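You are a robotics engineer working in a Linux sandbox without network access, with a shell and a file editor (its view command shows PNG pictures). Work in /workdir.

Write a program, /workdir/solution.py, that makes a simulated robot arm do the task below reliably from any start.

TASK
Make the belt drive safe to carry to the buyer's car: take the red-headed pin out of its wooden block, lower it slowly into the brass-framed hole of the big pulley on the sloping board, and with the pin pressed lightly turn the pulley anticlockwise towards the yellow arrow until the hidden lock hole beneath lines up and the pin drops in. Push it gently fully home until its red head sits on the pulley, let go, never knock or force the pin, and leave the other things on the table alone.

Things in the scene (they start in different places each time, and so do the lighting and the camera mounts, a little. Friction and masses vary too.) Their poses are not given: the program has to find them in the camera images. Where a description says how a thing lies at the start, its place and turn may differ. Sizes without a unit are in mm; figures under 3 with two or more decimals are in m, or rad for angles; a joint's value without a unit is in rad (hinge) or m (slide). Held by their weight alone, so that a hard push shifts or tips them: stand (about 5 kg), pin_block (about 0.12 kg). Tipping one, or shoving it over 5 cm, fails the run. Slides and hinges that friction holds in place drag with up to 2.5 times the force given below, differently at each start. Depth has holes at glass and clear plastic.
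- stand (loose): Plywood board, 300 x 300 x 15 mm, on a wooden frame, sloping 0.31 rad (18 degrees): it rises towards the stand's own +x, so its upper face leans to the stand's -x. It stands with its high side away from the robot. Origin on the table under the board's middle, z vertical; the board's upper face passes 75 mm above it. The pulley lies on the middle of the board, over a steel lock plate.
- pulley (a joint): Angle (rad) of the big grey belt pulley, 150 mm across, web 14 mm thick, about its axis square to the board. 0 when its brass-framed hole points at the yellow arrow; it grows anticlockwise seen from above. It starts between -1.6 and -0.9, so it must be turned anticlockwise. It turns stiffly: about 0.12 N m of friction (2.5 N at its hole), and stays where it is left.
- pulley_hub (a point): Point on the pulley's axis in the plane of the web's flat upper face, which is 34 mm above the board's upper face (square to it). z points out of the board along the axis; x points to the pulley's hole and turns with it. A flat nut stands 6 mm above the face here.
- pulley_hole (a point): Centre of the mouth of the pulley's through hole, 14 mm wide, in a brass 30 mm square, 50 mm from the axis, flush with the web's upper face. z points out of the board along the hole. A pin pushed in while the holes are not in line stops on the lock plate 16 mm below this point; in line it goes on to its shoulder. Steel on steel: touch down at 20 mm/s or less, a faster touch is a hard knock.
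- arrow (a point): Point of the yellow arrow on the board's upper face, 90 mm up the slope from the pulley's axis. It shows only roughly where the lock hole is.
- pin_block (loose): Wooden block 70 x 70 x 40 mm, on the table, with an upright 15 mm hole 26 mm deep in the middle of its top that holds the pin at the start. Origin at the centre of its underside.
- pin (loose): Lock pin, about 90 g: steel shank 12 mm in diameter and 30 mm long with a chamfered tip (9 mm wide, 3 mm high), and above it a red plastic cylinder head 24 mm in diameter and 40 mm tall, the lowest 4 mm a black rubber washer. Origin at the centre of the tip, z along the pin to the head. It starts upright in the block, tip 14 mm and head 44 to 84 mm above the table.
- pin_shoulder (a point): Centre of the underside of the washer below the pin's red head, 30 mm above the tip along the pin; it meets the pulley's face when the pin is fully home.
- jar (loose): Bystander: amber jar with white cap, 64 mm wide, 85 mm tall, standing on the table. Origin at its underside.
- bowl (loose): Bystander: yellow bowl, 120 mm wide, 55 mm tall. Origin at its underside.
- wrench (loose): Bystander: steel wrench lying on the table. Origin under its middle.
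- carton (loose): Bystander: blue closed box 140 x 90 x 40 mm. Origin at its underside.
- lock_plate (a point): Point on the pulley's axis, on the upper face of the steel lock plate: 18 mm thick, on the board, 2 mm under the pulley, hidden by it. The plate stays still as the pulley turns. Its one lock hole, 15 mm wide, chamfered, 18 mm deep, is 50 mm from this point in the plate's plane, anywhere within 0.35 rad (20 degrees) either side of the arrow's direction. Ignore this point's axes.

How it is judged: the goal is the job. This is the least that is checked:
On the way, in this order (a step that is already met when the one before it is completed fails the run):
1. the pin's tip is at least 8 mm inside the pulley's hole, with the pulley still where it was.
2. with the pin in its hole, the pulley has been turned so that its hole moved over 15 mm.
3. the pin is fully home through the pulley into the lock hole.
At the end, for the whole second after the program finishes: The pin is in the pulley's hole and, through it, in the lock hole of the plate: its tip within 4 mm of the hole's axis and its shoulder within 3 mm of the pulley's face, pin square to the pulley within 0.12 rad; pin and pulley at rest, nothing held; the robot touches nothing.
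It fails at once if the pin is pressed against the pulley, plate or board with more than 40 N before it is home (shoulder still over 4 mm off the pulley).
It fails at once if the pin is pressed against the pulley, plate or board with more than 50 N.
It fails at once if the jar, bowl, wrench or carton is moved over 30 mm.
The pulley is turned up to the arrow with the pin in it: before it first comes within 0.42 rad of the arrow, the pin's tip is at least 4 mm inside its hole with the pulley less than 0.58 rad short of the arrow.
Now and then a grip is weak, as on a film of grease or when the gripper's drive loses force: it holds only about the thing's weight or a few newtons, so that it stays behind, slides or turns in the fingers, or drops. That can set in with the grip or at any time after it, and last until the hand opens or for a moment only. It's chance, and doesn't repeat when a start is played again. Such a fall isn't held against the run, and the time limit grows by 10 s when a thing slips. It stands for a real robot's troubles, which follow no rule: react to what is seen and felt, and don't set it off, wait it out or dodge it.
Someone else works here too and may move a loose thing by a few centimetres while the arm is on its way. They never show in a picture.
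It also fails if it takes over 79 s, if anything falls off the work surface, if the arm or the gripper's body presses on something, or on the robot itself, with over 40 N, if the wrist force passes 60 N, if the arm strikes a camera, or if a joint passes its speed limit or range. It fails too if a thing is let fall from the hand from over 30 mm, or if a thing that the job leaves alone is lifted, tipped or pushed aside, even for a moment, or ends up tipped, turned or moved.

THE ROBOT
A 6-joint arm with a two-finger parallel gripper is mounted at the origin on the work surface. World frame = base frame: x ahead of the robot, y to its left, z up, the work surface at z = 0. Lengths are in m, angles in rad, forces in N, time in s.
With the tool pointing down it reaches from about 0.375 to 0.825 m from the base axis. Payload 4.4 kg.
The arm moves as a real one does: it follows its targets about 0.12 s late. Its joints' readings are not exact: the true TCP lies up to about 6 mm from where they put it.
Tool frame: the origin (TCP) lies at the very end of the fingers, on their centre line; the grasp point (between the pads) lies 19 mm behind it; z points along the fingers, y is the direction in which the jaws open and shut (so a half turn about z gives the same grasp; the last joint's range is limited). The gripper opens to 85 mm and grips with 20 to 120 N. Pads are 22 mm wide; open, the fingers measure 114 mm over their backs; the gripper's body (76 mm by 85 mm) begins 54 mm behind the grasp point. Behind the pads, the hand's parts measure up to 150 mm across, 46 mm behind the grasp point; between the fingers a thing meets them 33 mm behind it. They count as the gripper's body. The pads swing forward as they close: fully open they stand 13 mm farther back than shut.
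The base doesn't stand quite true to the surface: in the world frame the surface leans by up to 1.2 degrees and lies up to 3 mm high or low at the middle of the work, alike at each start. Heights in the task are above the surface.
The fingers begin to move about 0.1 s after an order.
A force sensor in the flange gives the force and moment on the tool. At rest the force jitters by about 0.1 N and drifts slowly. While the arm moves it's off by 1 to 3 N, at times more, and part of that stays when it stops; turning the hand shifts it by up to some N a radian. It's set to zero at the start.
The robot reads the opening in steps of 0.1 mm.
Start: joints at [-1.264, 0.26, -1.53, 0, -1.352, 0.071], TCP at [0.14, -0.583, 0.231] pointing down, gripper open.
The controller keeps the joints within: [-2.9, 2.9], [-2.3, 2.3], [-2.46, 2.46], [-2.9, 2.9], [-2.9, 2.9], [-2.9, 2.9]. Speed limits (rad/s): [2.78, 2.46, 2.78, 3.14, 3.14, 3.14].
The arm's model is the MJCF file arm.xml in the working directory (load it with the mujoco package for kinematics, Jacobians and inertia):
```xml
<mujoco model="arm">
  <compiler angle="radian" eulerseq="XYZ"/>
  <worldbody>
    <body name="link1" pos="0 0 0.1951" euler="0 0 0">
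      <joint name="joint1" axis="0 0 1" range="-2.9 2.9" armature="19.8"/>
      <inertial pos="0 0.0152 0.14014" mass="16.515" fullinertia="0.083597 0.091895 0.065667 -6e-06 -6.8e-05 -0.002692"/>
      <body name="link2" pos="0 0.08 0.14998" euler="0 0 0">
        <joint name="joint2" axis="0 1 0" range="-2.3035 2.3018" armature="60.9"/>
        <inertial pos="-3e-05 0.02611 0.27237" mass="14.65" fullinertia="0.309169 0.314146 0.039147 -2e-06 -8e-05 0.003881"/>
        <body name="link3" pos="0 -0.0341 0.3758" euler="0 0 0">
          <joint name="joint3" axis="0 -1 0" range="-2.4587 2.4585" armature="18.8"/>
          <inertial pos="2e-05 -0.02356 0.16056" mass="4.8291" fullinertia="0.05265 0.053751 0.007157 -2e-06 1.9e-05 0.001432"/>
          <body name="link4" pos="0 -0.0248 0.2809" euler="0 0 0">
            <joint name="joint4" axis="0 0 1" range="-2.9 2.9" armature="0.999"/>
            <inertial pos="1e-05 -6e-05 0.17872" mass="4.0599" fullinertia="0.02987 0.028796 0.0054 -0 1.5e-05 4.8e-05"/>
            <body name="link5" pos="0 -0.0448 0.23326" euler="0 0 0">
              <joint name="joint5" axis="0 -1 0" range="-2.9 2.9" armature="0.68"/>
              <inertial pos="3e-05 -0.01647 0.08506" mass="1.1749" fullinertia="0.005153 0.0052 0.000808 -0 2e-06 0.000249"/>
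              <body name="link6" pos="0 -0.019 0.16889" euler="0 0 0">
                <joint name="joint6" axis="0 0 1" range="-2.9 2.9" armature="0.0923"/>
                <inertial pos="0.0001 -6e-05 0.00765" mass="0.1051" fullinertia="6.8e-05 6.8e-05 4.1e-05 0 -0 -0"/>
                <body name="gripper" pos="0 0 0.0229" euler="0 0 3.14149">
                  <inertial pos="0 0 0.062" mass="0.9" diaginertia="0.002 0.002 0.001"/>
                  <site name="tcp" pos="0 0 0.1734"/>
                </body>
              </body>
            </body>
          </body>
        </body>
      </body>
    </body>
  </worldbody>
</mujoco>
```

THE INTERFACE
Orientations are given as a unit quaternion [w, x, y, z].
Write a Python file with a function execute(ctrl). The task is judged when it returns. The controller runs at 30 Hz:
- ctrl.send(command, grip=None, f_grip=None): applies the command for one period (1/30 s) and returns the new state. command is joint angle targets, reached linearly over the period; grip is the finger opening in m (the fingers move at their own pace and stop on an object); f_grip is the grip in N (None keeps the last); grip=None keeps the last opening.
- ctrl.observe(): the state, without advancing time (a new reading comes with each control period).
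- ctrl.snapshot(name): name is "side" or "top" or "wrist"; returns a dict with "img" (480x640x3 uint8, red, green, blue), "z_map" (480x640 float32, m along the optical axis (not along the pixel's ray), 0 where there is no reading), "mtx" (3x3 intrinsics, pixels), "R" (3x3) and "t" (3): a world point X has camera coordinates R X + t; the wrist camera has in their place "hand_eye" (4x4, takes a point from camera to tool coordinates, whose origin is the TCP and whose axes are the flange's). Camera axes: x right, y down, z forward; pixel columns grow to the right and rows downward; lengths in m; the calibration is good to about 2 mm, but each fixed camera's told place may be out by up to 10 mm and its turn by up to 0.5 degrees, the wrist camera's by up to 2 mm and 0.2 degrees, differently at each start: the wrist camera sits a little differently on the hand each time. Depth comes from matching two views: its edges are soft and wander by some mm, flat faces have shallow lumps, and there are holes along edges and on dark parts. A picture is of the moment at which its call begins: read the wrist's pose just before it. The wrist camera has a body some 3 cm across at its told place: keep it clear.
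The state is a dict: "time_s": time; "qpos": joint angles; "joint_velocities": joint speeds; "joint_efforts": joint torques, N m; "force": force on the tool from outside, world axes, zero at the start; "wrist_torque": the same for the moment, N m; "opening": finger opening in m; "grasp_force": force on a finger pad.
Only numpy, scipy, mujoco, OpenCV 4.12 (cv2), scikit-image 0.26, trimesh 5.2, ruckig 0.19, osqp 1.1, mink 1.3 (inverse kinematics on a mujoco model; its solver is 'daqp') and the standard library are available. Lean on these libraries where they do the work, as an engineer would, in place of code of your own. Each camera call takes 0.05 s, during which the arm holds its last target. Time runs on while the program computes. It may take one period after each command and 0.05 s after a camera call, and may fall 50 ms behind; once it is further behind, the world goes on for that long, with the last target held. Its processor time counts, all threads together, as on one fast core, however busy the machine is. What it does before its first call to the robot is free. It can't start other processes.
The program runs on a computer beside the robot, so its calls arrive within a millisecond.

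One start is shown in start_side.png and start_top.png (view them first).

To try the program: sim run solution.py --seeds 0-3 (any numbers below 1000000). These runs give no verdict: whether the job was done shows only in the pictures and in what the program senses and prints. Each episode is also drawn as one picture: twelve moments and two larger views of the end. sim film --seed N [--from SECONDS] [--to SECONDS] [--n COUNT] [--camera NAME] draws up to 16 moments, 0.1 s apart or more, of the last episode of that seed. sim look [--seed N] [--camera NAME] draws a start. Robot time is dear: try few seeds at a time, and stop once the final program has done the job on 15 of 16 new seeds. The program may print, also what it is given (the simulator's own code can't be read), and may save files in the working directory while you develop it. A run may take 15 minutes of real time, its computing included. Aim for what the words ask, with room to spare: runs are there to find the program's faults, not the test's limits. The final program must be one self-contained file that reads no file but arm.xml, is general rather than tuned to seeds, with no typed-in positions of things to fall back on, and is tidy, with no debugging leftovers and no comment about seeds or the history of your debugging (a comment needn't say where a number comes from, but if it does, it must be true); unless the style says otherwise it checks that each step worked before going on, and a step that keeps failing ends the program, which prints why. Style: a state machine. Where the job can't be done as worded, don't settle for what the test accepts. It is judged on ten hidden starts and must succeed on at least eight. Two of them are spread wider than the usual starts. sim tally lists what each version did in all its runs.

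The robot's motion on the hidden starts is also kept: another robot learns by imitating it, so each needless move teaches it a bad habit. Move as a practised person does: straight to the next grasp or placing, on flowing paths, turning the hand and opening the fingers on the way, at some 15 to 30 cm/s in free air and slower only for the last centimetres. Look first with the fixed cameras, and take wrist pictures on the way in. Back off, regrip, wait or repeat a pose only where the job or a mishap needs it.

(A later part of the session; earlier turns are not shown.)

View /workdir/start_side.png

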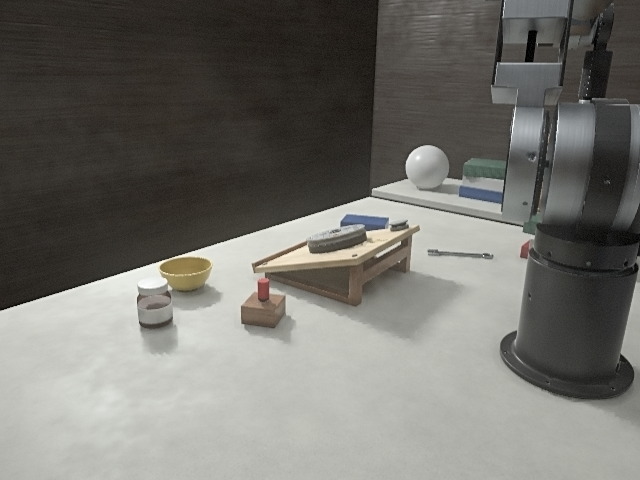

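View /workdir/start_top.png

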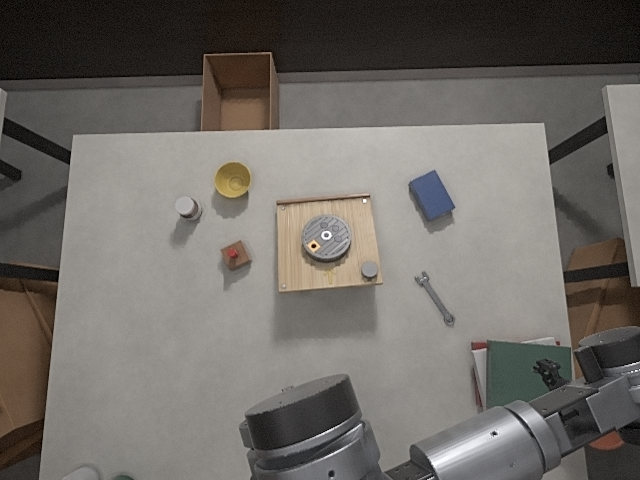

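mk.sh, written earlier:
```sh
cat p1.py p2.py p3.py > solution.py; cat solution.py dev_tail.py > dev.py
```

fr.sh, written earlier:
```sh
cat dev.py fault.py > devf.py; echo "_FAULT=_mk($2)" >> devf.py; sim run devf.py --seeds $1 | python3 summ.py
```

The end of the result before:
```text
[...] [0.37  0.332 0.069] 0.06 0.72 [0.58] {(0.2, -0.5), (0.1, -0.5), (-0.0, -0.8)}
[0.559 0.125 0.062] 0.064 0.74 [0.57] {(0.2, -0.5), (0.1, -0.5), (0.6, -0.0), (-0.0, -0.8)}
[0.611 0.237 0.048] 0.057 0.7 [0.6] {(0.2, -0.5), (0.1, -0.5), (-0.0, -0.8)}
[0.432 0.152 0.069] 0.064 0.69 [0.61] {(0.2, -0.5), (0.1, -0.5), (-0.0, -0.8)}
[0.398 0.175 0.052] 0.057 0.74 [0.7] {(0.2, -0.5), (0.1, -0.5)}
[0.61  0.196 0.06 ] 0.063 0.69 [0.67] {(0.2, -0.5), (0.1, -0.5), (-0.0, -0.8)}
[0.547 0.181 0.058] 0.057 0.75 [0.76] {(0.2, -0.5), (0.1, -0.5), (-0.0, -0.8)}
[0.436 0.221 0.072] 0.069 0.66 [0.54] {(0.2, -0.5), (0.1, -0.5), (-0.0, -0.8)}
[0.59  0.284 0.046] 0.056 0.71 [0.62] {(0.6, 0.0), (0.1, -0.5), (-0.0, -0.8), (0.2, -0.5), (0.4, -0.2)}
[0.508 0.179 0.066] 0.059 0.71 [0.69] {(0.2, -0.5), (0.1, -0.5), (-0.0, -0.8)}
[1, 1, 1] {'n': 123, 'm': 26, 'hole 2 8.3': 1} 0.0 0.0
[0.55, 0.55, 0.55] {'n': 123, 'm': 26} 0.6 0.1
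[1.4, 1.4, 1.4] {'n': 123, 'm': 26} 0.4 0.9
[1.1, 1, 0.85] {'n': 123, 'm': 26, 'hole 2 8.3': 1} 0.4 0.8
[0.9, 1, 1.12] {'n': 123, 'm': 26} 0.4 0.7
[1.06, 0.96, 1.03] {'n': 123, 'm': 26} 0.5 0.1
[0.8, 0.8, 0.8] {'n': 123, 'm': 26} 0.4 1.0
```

```bash
cd /workdir; cat solution.py > devs.py; cat >> devs.py <<'E'
_u=uniform_filter1d;_c=[]
def uniform_filter1d(a,n,mode):
    r=_u(a,n,mode=mode)
    if mode=='wrap':_c.append(r.max()-np.median(r))
    return r
def execute(ctrl):
    import pickle
    j=Job(ctrl)
    try:j.survey();print('OK',j.pin.head.round(2),j.pulley.hub.round(2),'ang %.2f brass %.2f yaw %.1f lean %.2f'%(j.pulley.angle(j.pulley.hole),_c[-1],np.arctan2(*j.taking[1::-1,0])-np.arctan2(*j.pulley.hole[1::-1]),rotvec(j.lean())[1]))
    except Exception as e:
        S=[dict(ctrl.snapshot(n),name=n,o=ctrl.observe(),tag='') for n in('top','side')];n='d/r_%d.pkl'%int(abs(S[0]['t'][0])*1e6);pickle.dump((S,[]),open(n,'wb'));print('BAD',e,_c,n)
E
sim run devs.py --seeds 200-229 | grep -E 'OK|BAD|rror' | cat -n
```

```text
     1	    OK [0.46 0.19 0.06] [ 0.6  -0.08  0.11] ang -1.14 brass 0.23 yaw 0.0 lean 0.00
     2	    OK [0.37 0.29 0.07] [ 0.6  -0.05  0.11] ang -0.98 brass 0.17 yaw 0.0 lean 0.00
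     3	    OK [0.5  0.34 0.07] [ 0.45 -0.24  0.12] ang -1.30 brass 0.22 yaw 0.0 lean 0.00
     4	    OK [0.46 0.21 0.06] [ 0.69 -0.02  0.1 ] ang -1.22 brass 0.17 yaw 0.0 lean 0.00
     5	    OK [0.48 0.27 0.06] [ 0.68 -0.18  0.1 ] ang -1.50 brass 0.24 yaw -0.0 lean 0.08
     6	    OK [0.52 0.22 0.07] [ 0.51 -0.15  0.11] ang -1.22 brass 0.22 yaw 0.0 lean 0.00
     7	    OK [0.44 0.24 0.06] [ 0.69 -0.19  0.09] ang -0.94 brass 0.25 yaw 0.0 lean 0.00
     8	    OK [0.55 0.2  0.06] [ 0.59 -0.22  0.11] ang -0.98 brass 0.22 yaw 0.0 lean 0.00
     9	    OK [0.55 0.22 0.06] [ 0.53 -0.16  0.11] ang -0.86 brass 0.21 yaw 0.0 lean 0.00
    10	    OK [0.56 0.31 0.06] [ 0.61 -0.23  0.1 ] ang -1.34 brass 0.17 yaw 0.0 lean 0.00
    11	    OK [0.47 0.32 0.05] [ 0.52 -0.21  0.1 ] ang -1.50 brass 0.24 yaw 0.0 lean 0.00
    12	    OK [0.5  0.3  0.05] [ 0.49 -0.2   0.1 ] ang -1.30 brass 0.22 yaw 0.0 lean 0.00
    13	    OK [0.51 0.15 0.07] [ 0.48 -0.18  0.1 ] ang -1.46 brass 0.25 yaw 0.0 lean 0.00
    14	    OK [0.47 0.28 0.07] [ 0.5  -0.19  0.1 ] ang -1.22 brass 0.24 yaw 0.0 lean 0.00
    15	    OK [0.52 0.12 0.06] [ 0.51 -0.12  0.1 ] ang -1.18 brass 0.25 yaw 0.0 lean 0.00
    16	    OK [0.54 0.21 0.06] [ 0.66 -0.16  0.1 ] ang -1.22 brass 0.21 yaw 0.0 lean 0.00
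    17	    OK [0.45 0.35 0.06] [ 0.55 -0.18  0.1 ] ang -1.10 brass 0.22 yaw 0.0 lean 0.00
    18	    OK [0.52 0.35 0.07] [0.72 0.04 0.11] ang -1.30 brass 0.24 yaw -0.0 lean 0.08
    19	    OK [0.56 0.19 0.07] [ 0.57 -0.11  0.11] ang -1.38 brass 0.21 yaw 0.0 lean 0.00
    20	    OK [0.47 0.19 0.07] [ 0.58 -0.18  0.1 ] ang -1.30 brass 0.24 yaw 0.0 lean 0.00
    21	    OK [0.38 0.35 0.06] [ 0.67 -0.12  0.1 ] ang -1.18 brass 0.21 yaw 0.0 lean 0.00
    22	    OK [0.41 0.19 0.06] [ 0.66 -0.19  0.1 ] ang -1.34 brass 0.20 yaw 0.0 lean 0.00
    23	    OK [0.5  0.16 0.05] [ 0.61 -0.19  0.09] ang -0.94 brass 0.24 yaw 0.0 lean 0.00
    24	    OK [0.56 0.36 0.07] [ 0.49 -0.21  0.1 ] ang -0.94 brass 0.14 yaw 0.0 lean 0.00
    25	    OK [0.33 0.37 0.07] [ 0.59 -0.25  0.1 ] ang -0.98 brass 0.19 yaw 0.0 lean 0.00
    26	    OK [0.48 0.35 0.07] [ 0.66 -0.2   0.11] ang -1.14 brass 0.24 yaw 0.0 lean 0.00
    27	    OK [0.47 0.29 0.07] [ 0.63 -0.06  0.11] ang -1.18 brass 0.24 yaw 0.0 lean 0.00
    28	    OK [0.32 0.39 0.08] [ 0.59 -0.06  0.11] ang -0.94 brass 0.21 yaw 0.0 lean 0.00
    29	    OK [0.46 0.19 0.08] [ 0.66 -0.03  0.12] ang -1.06 brass 0.21 yaw 0.0 lean 0.00
    30	    OK [0.62 0.35 0.06] [ 0.52 -0.02  0.11] ang -1.14 brass 0.23 yaw 0.0 lean 0.00
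```

```bash
cd /workdir; sim run solution.py --seeds 115 | python3 summ.py; sim run solution.py --seeds 300-307 | python3 summ.py
```

```text
seed 115: ran (21.63 s)  {'wrist_N': 13.88, 'joint_speed': 0.31}
    0.0 s survey | 0.0 s reach | 5.0 s grip | 5.4 s carry | 9.3 s insert | 12.5 s turn_pulley | 16.7 s seat | 18.3 s release | Done: the pin is home, 30.2 mm deep, -0.26 rad from the arrow. | 1 run
seed 300: ran (23.93 s)  {'wrist_N': 15.88, 'joint_speed': 0.26}; upsets: ['stand was moved 15 mm at 8.9 s']
    0.0 s survey | 0.0 s reach | 5.1 s grip | 5.5 s carry | 9.8 s insert | 12.9 s turn_pulley | 18.3 s seat | 20.2 s release | Done: the pin is home, 29.9 mm deep, +0.23 rad from the arrow.
seed 301: ran (26.58 s)  {'wrist_N': 14.28, 'joint_speed': 0.36}; upsets: ['stand was moved 23 mm at 7.6 s']
    0.0 s survey | 0.0 s reach | 4.7 s grip | 5.1 s carry | 8.8 s insert | 11.8 s regrip | 12.4 s grip | 13.7 s insert | 16.8 s turn_pulley | 21.7 s seat | 23.2 s release | Done: the pin is home, 29.5 mm deep, +0.18 rad from the arrow.
seed 302: ran (26.82 s)  {'wrist_N': 13.54, 'joint_speed': 0.26}; upsets: ['stand was moved 35 mm at 9.1 s']
    0.0 s survey | 0.0 s reach | 5.5 s grip | 5.9 s carry | 9.9 s the hole was not seen on the way in | 9.9 s withdraw | 11.6 s aim | 13.3 s insert | 16.6 s turn_pulley | 21.0 s seat | 23.5 s release | Done: the pin is home, 30.2 mm deep, -0.18 rad from the arrow.
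seed 303: ran (20.9 s)  {'wrist_N': 11.35, 'joint_speed': 0.26}
    0.0 s survey | 0.0 s reach | 5.5 s grip | 5.9 s carry | 9.8 s insert | 12.8 s turn_pulley | 15.8 s seat | 17.6 s release | Done: the pin is home, 30.0 mm deep, -0.27 rad from the arrow.
seed 304: ran (24.57 s)  {'wrist_N': 14.23, 'joint_speed': 0.26}
    0.0 s survey | 0.0 s reach | 5.2 s grip | 5.6 s carry | 9.5 s insert | 12.5 s turn_pulley | 18.7 s seat | 20.8 s release | Done: the pin is home, 29.7 mm deep, +0.21 rad from the arrow.
seed 305: ran (25.35 s)  {'wrist_N': 18.47, 'joint_speed': 0.26}; upsets: ['stand was moved 32 mm at 2.3 s']
    0.0 s survey | 0.0 s reach | 5.7 s grip | 6.1 s carry | 9.8 s insert | 13.0 s turn_pulley | 18.6 s seat | 19.6 s the pin was not yet over the lock hole | 19.6 s turn_pulley | 20.2 s seat | 22.0 s release | Done: the pin is home, 30.1 mm deep, +0.10 rad from the arrow.
seed 306: ran (23.4 s)  {'wrist_N': 13.81, 'joint_speed': 0.24}; upsets: ['stand was moved 31 mm at 2.5 s']
    0.0 s survey | 0.0 s reach | 5.4 s grip | 5.8 s carry | 9.2 s insert | 12.3 s turn_pulley | 17.5 s seat | 19.6 s release | Done: the pin is home, 30.0 mm deep, +0.26 rad from the arrow.
seed 307: ran (27.52 s)  {'wrist_N': 12.32, 'joint_speed': 0.3}
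    0.0 s survey | 0.0 s reach | 5.3 s grip | 5.7 s carry | 9.5 s insert | 13.4 s turn_pulley | 13.4 s the grip is weak | 13.4 s regrip | 14.0 s grip | 15.1 s insert | 18.4 s turn_pulley | 22.3 s seat | 24.2 s release | Done: the pin is home, 29.9 mm deep, -0.24 rad from the arrow. | 8 run
```

```bash
cd /workdir; f=$(sim film --seed 301 --from 5.15 --to 11.8 --n 12 --camera wrist | awk '{print $2}'); python3 - $f <<'E'
import cv2,sys,numpy as np
a=cv2.imread(sys.argv[1]);h,w=a.shape[0]//3,a.shape[1]//4
T=[cv2.resize(a[r*h:(r+1)*h,c*w:(c+1)*w][115:200,145:215],None,fx=4,fy=4,interpolation=cv2.INTER_CUBIC) for r in range(3) for c in range(4)]
b=np.vstack([np.hstack(T[:6]),np.hstack(T[6:])])
for y in(68,290,408,630):b[y]=(0,255,0)
cv2.imwrite('a.png',b)
E
sim run solution.py --seeds 308-315 | python3 summ.py
```

View /workdir/a.png

```text
seed 308: ran (20.57 s)  {'wrist_N': 12.65, 'joint_speed': 0.26}; upsets: ['stand was moved 21 mm at 2.5 s']
    0.0 s survey | 0.0 s reach | 5.0 s grip | 5.5 s carry | 8.8 s insert | 11.9 s turn_pulley | 15.6 s seat | 17.2 s release | Done: the pin is home, 30.0 mm deep, -0.27 rad from the arrow.
seed 309: ran (24.57 s)  {'wrist_N': 18.07, 'joint_speed': 0.26}
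    0.0 s survey | 0.0 s reach | 5.6 s grip | 6.0 s carry | 10.4 s insert | 13.7 s turn_pulley | 19.3 s seat | 21.2 s release | Done: the pin is home, 30.2 mm deep, +0.10 rad from the arrow.
seed 310: ran (21.47 s)  {'wrist_N': 13.25, 'joint_speed': 0.28}
    0.0 s survey | 0.0 s reach | 4.8 s grip | 5.3 s carry | 8.8 s insert | 12.0 s turn_pulley | 16.3 s seat | 18.1 s release | Done: the pin is home, 30.3 mm deep, -0.18 rad from the arrow.
seed 311: ran (24.77 s)  {'wrist_N': 14.27, 'joint_speed': 0.3}
    0.0 s survey | 0.0 s reach | 5.2 s grip | 5.6 s carry | 9.7 s insert | 12.6 s turn_pulley | 19.1 s seat | 21.0 s release | Done: the pin is home, 30.0 mm deep, +0.22 rad from the arrow.
seed 312: ran (32.62 s)  {'wrist_N': 17.38, 'joint_speed': 0.31}; upsets: ['stand was moved 31 mm at 12.8 s']
    0.0 s survey | 0.0 s reach | 5.4 s grip | 5.8 s carry | 7.5 s the pin slipped as it was lifted | 7.5 s regrip | 8.1 s grip | 9.0 s carry | 13.6 s insert | 16.7 s the pin did not go down the pulley's hole | 16.7 s withdraw | 18.5 s aim | 20.3 s insert | 23.6 s turn_pulley | 27.5 s seat | 29.3 s release | Done: the pin is home, 30.1 mm deep, -0.18 rad from the arrow.
seed 313: ran (20.7 s)  {'wrist_N': 13.53, 'joint_speed': 0.26}; upsets: ['stand was moved 16 mm at 2.3 s']
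    0.0 s survey | 0.0 s reach | 5.0 s grip | 5.5 s carry | 9.1 s insert | 11.9 s turn_pulley | 15.9 s seat | 17.4 s release | Done: the pin is home, 29.9 mm deep, -0.11 rad from the arrow.
seed 314: ran (29.15 s)  {'wrist_N': 17.33, 'joint_speed': 0.26}; upsets: ['stand was moved 18 mm at 8.9 s']
    0.0 s survey | 0.0 s reach | 5.3 s grip | 5.7 s carry | 9.9 s insert | 13.0 s regrip | 13.6 s grip | 14.8 s insert | 15.0 s the grip is weak | 15.0 s regrip | 15.6 s grip | 16.5 s insert | 19.4 s turn_pulley | 23.9 s seat | 25.8 s release | Done: the pin is home, 29.6 mm deep, -0.14 rad from the arrow.
seed 315: ran (22.27 s)  {'wrist_N': 16.67, 'joint_speed': 0.25}
    0.0 s survey | 0.0 s reach | 5.0 s grip | 5.4 s carry | 8.9 s insert | 12.2 s turn_pulley | 16.9 s seat | 18.9 s release | Done: the pin is home, 30.3 mm deep, +0.15 rad from the arrow. | 8 run
```

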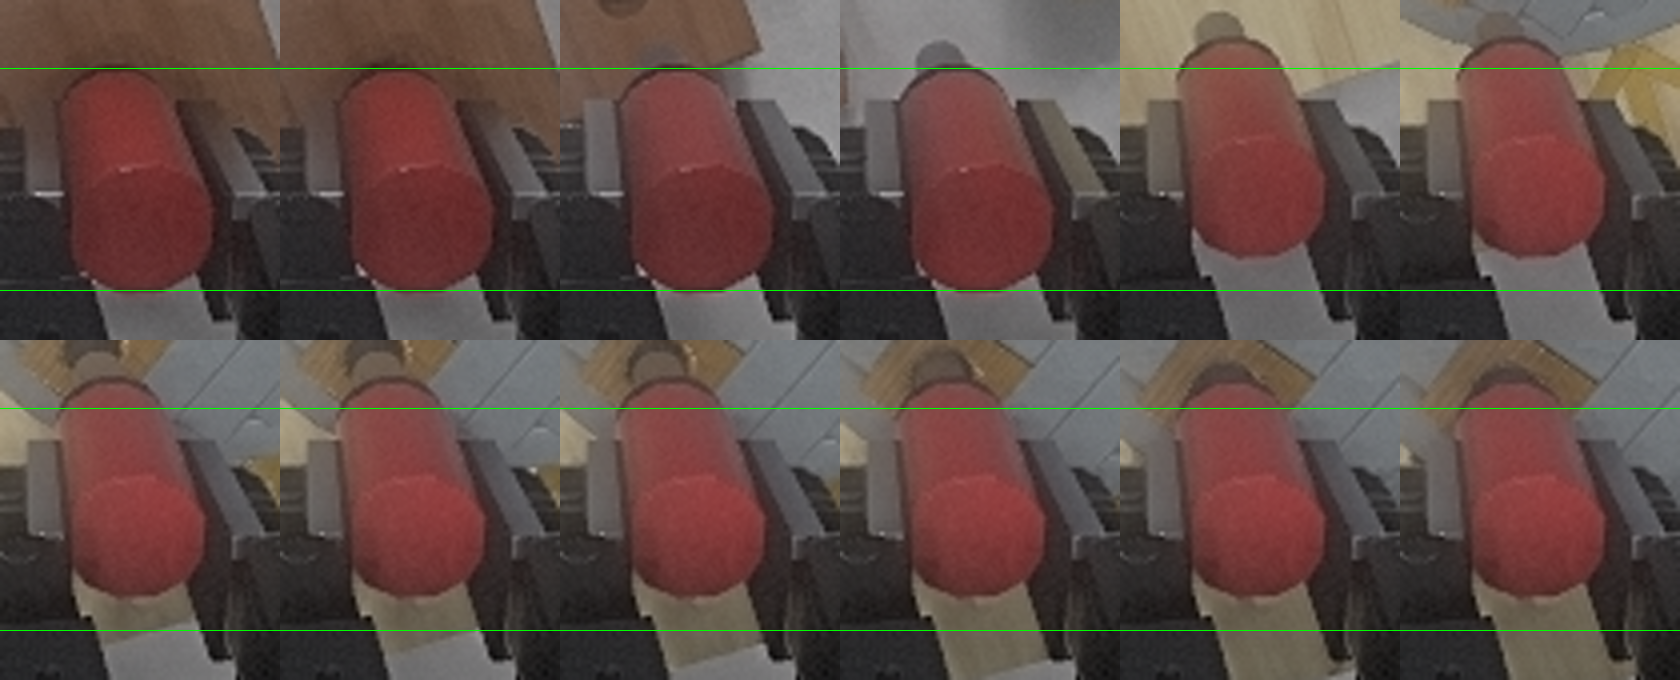

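```bash
cd /workdir; f=$(sim film --seed 312 --from 12.4 --to 23.4 --n 12 --camera wrist | awk '{print $2}'); cp $f a0.png; python3 - <<'E'
import cv2,glob,numpy as np
T=[cv2.resize(cv2.imread(glob.glob('pics/film_*_%d.png'%s)[0])[675:],(640,240)) for s in range(300,316)];T+=[T[0]*0]*2
cv2.imwrite('a.png',np.vstack([np.hstack(T[i:i+3]) for i in range(0,18,3)]))
E
sim tally | tail -8; grep -n -i -E 'seed|pickle|TUNE|debug|open\(' solution.py; python3 - <<'E'
import re,collections
s=open('/workdir/solution.py').read();c=collections.Counter(re.findall(r'\w+',s))
print([n for n in re.findall(r'(?m)(?:def |^)([A-Za-z_]\w+)(?:\(| =)',s) if c[n]<2])
E
```

View /workdir/a0.png

View /workdir/a.png

```text
version 13, devf.py: 1 runs, on seeds 9; peak wrist force 20 N, highest fall 0 mm, largest shift of a thing to be left alone 1 mm
version 14, dev.py: 4 runs, on seeds 10-13; peak wrist force 16 N, highest fall 0 mm, largest shift of a thing to be left alone 0 mm
version 15, devf.py: 1 runs, on seeds 13; peak wrist force 18 N, highest fall 0 mm, largest shift of a thing to be left alone 1 mm
version 16, dev.py: 1 runs, on seeds 11; peak wrist force 16 N, highest fall 0 mm, largest shift of a thing to be left alone 1 mm
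version 17, solution.py: 16 runs, on seeds 100-115; peak wrist force 21 N, highest fall 0 mm, largest shift of a thing to be left alone 2 mm
version 18, dev.py: 3 runs, on seeds 103,107,115; peak wrist force 14 N, highest fall 0 mm, largest shift of a thing to be left alone 1 mm
version 19, devs.py: 30 runs, on seeds 200-229; peak wrist force 0 N, highest fall 0 mm, largest shift of a thing to be left alone 0 mm
version 20, solution.py as it stands: 17 runs, on seeds 115,300-315; peak wrist force 18 N, highest fall 0 mm, largest shift of a thing to be left alone 4 mm
['execute']
```

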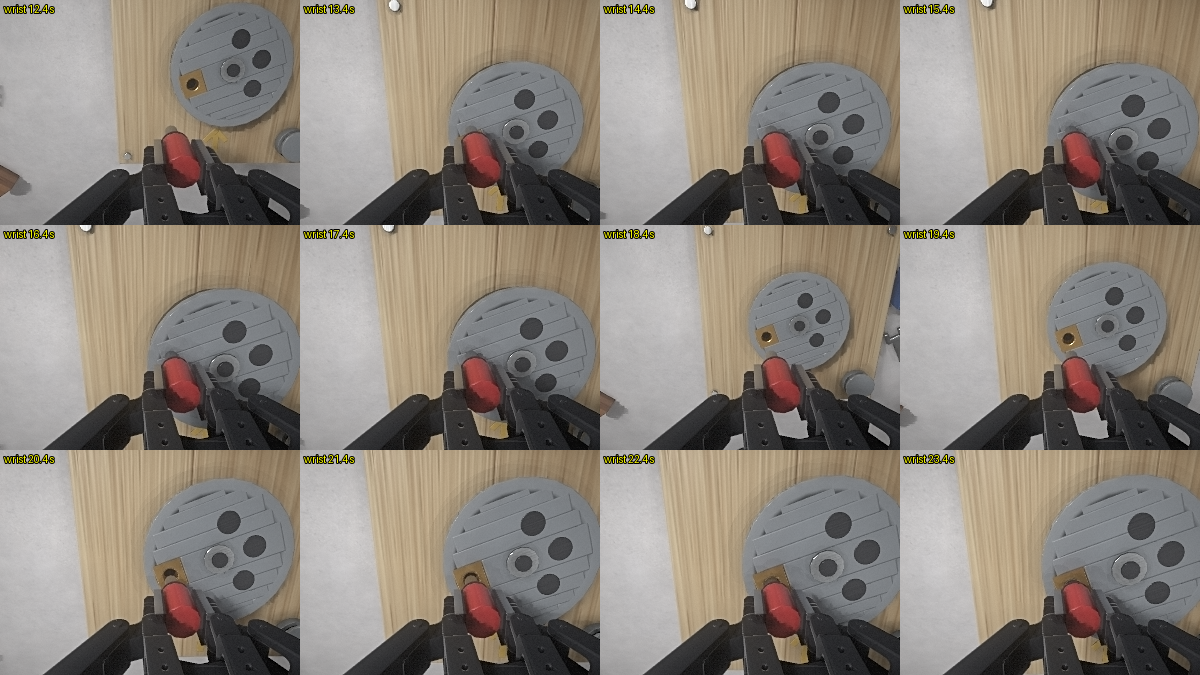

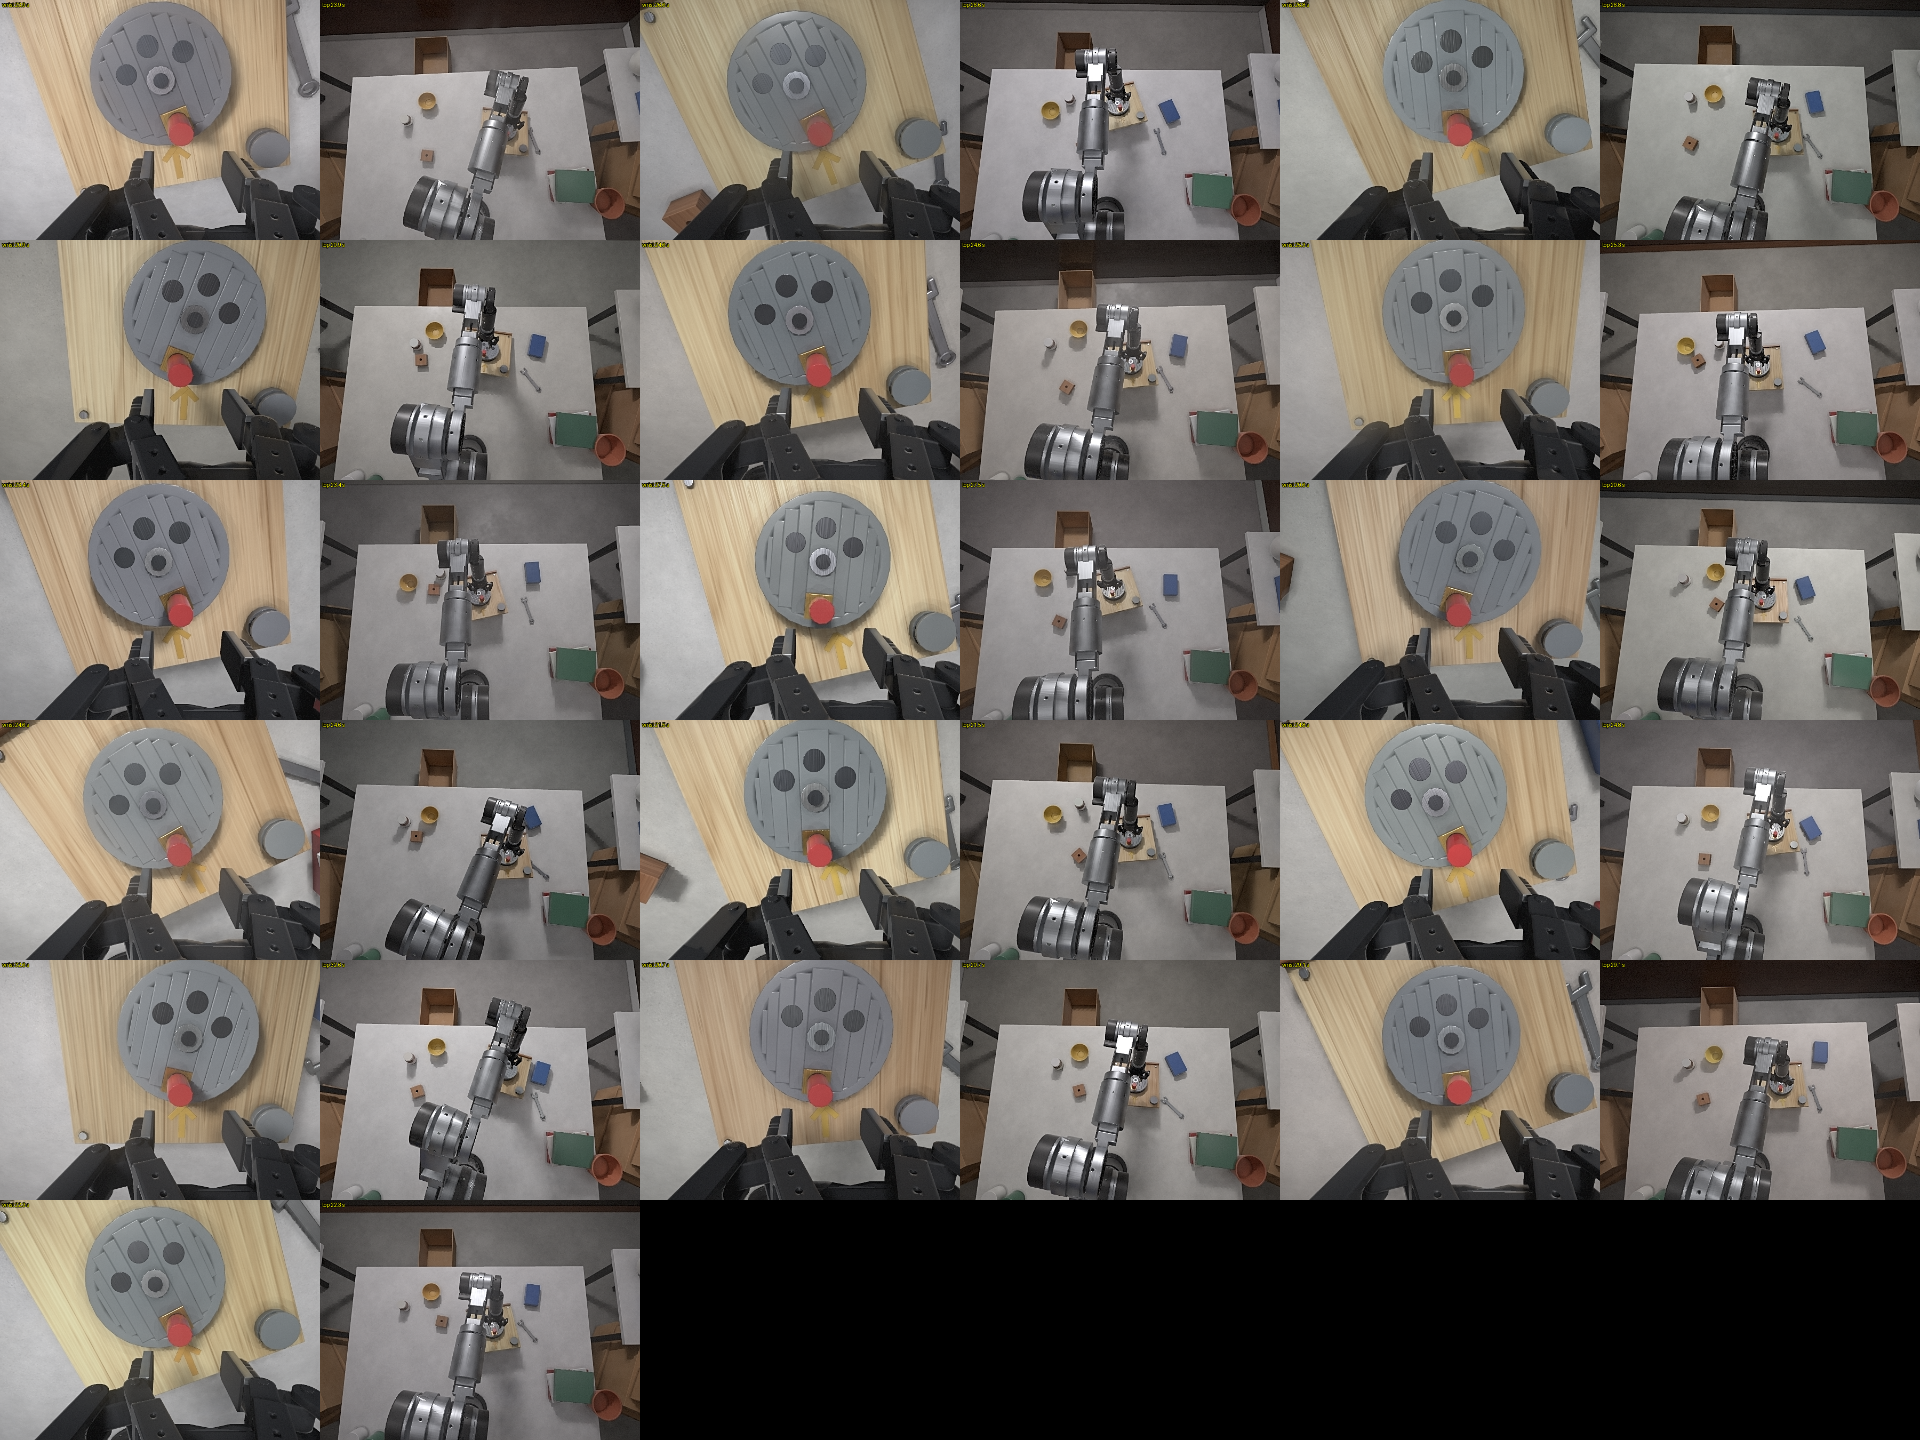

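```bash
cd /workdir; sim tally | head -14 | cut -c1-170; for s in 303 306; do f=$(sim film --seed $s --from 3.8 --to 8.2 --n 8 --camera wrist | awk '{print $2}'); cp $f b$s.png; done; python3 -c "
import cv2,numpy as np;cv2.imwrite('a.png',np.vstack([cv2.imread('b%d.png'%s) for s in(303,306)]))"
for s in $(seq 300 315); do f=$(sim film --seed $s --from 0.1 --to 19 --n 2 --camera side | awk '{print $2}'); cp $f d/s$s.png; done; python3 - <<'E'
import cv2,numpy as np
T=[]
for s in range(300,316):
    a=cv2.imread('d/s%d.png'%s).astype('f4');h=a.shape[0];w=h*4//3;A,B=a[:,:w],a[:,w:2*w]
    d=np.clip(128+3*cv2.GaussianBlur(B-A,(0,0),.7),0,255);c=lambda x:cv2.resize(x[int(h*.42):int(h*.85),:int(w*.8)],(480,194))
    T.append(np.vstack([c(A),c(d)]))
print(a.shape);cv2.imwrite('a0.png',np.vstack([np.hstack(T[i:i+4]) for i in range(0,16,4)]))
E
```

View /workdir/a.png

View /workdir/a0.png

```text
versions 1-8: 19 runs
version 9, devf.py: 1 runs, on seeds 0; peak wrist force 19 N, highest fall 123 mm, largest shift of a thing to be left alone 0 mm
version 10, devf.py: 1 runs, on seeds 0; peak wrist force 40 N, highest fall 123 mm, largest shift of a thing to be left alone 0 mm
version 11, devf.py: 1 runs, on seeds 0; peak wrist force 19 N, highest fall 123 mm, largest shift of a thing to be left alone 0 mm
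version 12, devf.py: 1 runs, on seeds 4; peak wrist force 16 N, highest fall 0 mm, largest shift of a thing to be left alone 0 mm
version 13, devf.py: 1 runs, on seeds 9; peak wrist force 20 N, highest fall 0 mm, largest shift of a thing to be left alone 1 mm
version 14, dev.py: 4 runs, on seeds 10-13; peak wrist force 16 N, highest fall 0 mm, largest shift of a thing to be left alone 0 mm
version 15, devf.py: 1 runs, on seeds 13; peak wrist force 18 N, highest fall 0 mm, largest shift of a thing to be left alone 1 mm
version 16, dev.py: 1 runs, on seeds 11; peak wrist force 16 N, highest fall 0 mm, largest shift of a thing to be left alone 1 mm
version 17, solution.py: 16 runs, on seeds 100-115; peak wrist force 21 N, highest fall 0 mm, largest shift of a thing to be left alone 2 mm
version 18, dev.py: 3 runs, on seeds 103,107,115; peak wrist force 14 N, highest fall 0 mm, largest shift of a thing to be left alone 1 mm
version 19, devs.py: 30 runs, on seeds 200-229; peak wrist force 0 N, highest fall 0 mm, largest shift of a thing to be left alone 0 mm
version 20, solution.py as it stands: 17 runs, on seeds 115,300-315; peak wrist force 18 N, highest fall 0 mm, largest shift of a thing to be left alone 4 mm
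(450, 1200, 3)
[ WARN:0@0.302] global loadsave.cpp:1063 imwrite_ Unsupported depth image for selected encoder is fallbacked to CV_8U.
```

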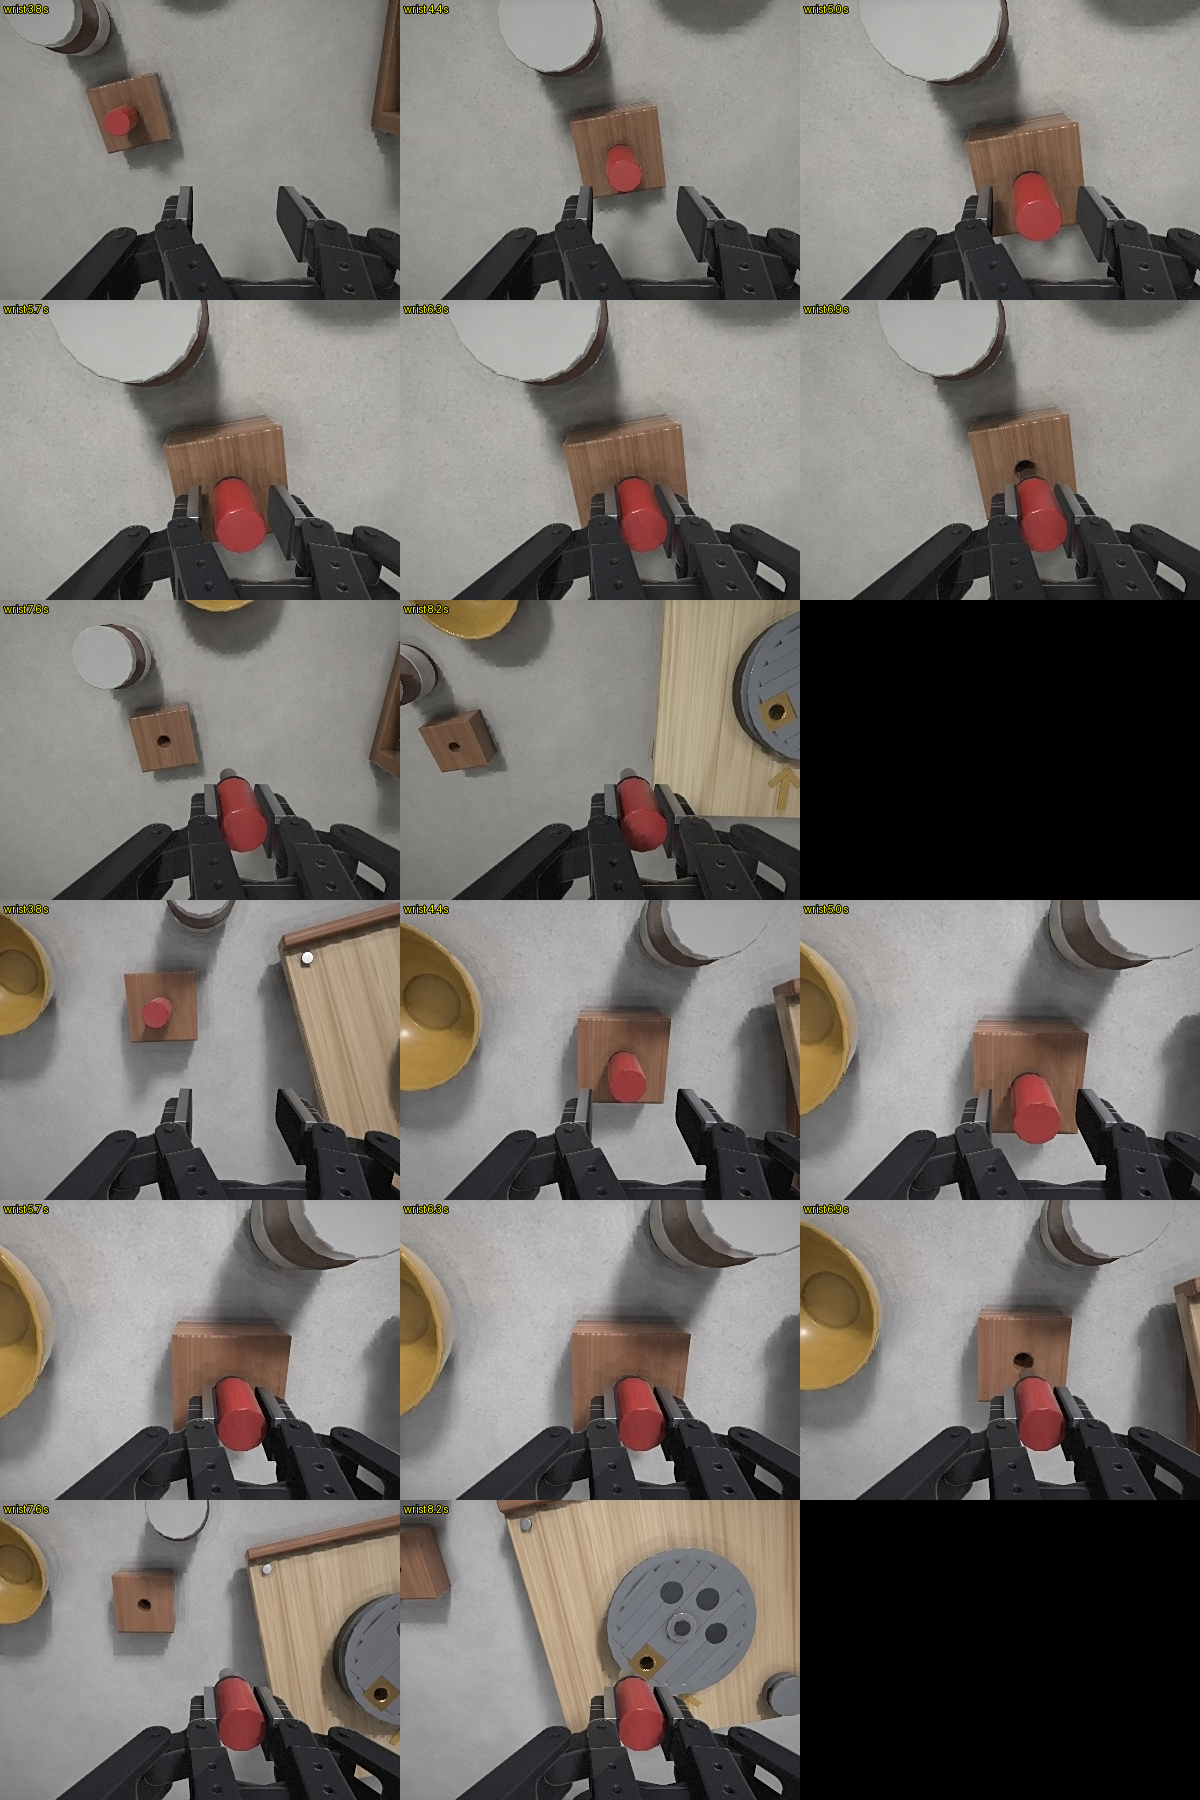

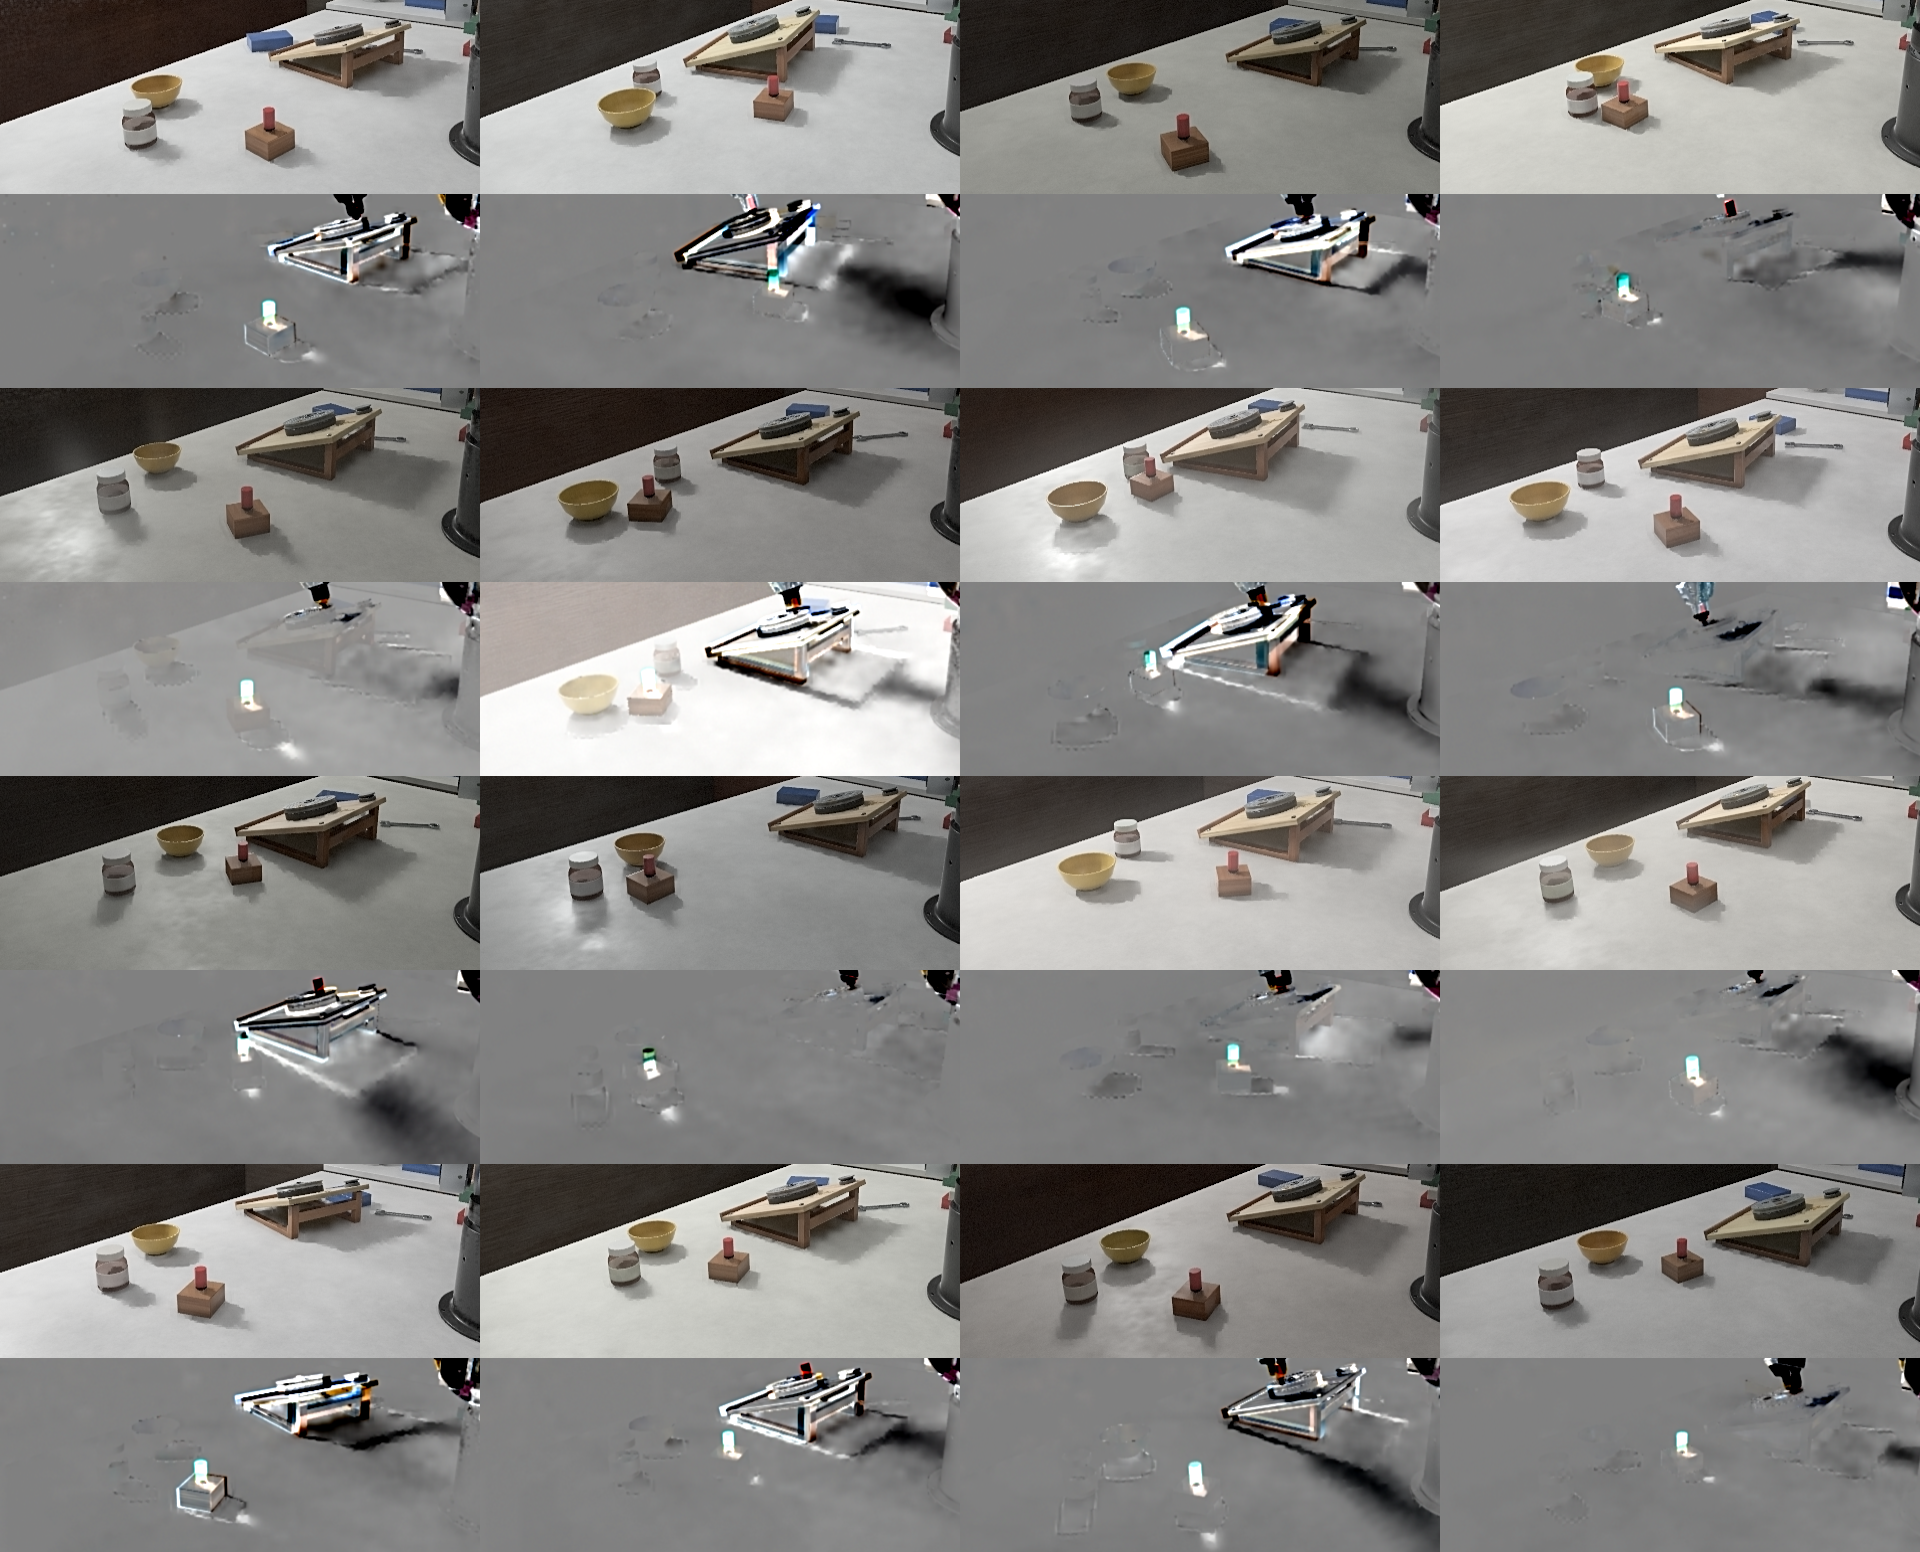

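```bash
cd /workdir; rm -rf d __pycache__ a.png a0.png a1.png b303.png b306.png n.txt an.py an[2-5].py dev.py devf.py devs.py dev_tail.py ex.py fault.py fr.sh grab.py mk.sh mock.py p[123].py pics.py show.py sl.py st.py summ.py sv.py t[12].py; ls; sim tally | tail -1
```

```text
arm.xml
pics
solution.py
start_side.png
start_top.png
version 20, solution.py as it stands: 17 runs, on seeds 115,300-315; peak wrist force 18 N, highest fall 0 mm, largest shift of a thing to be left alone 4 mm
```

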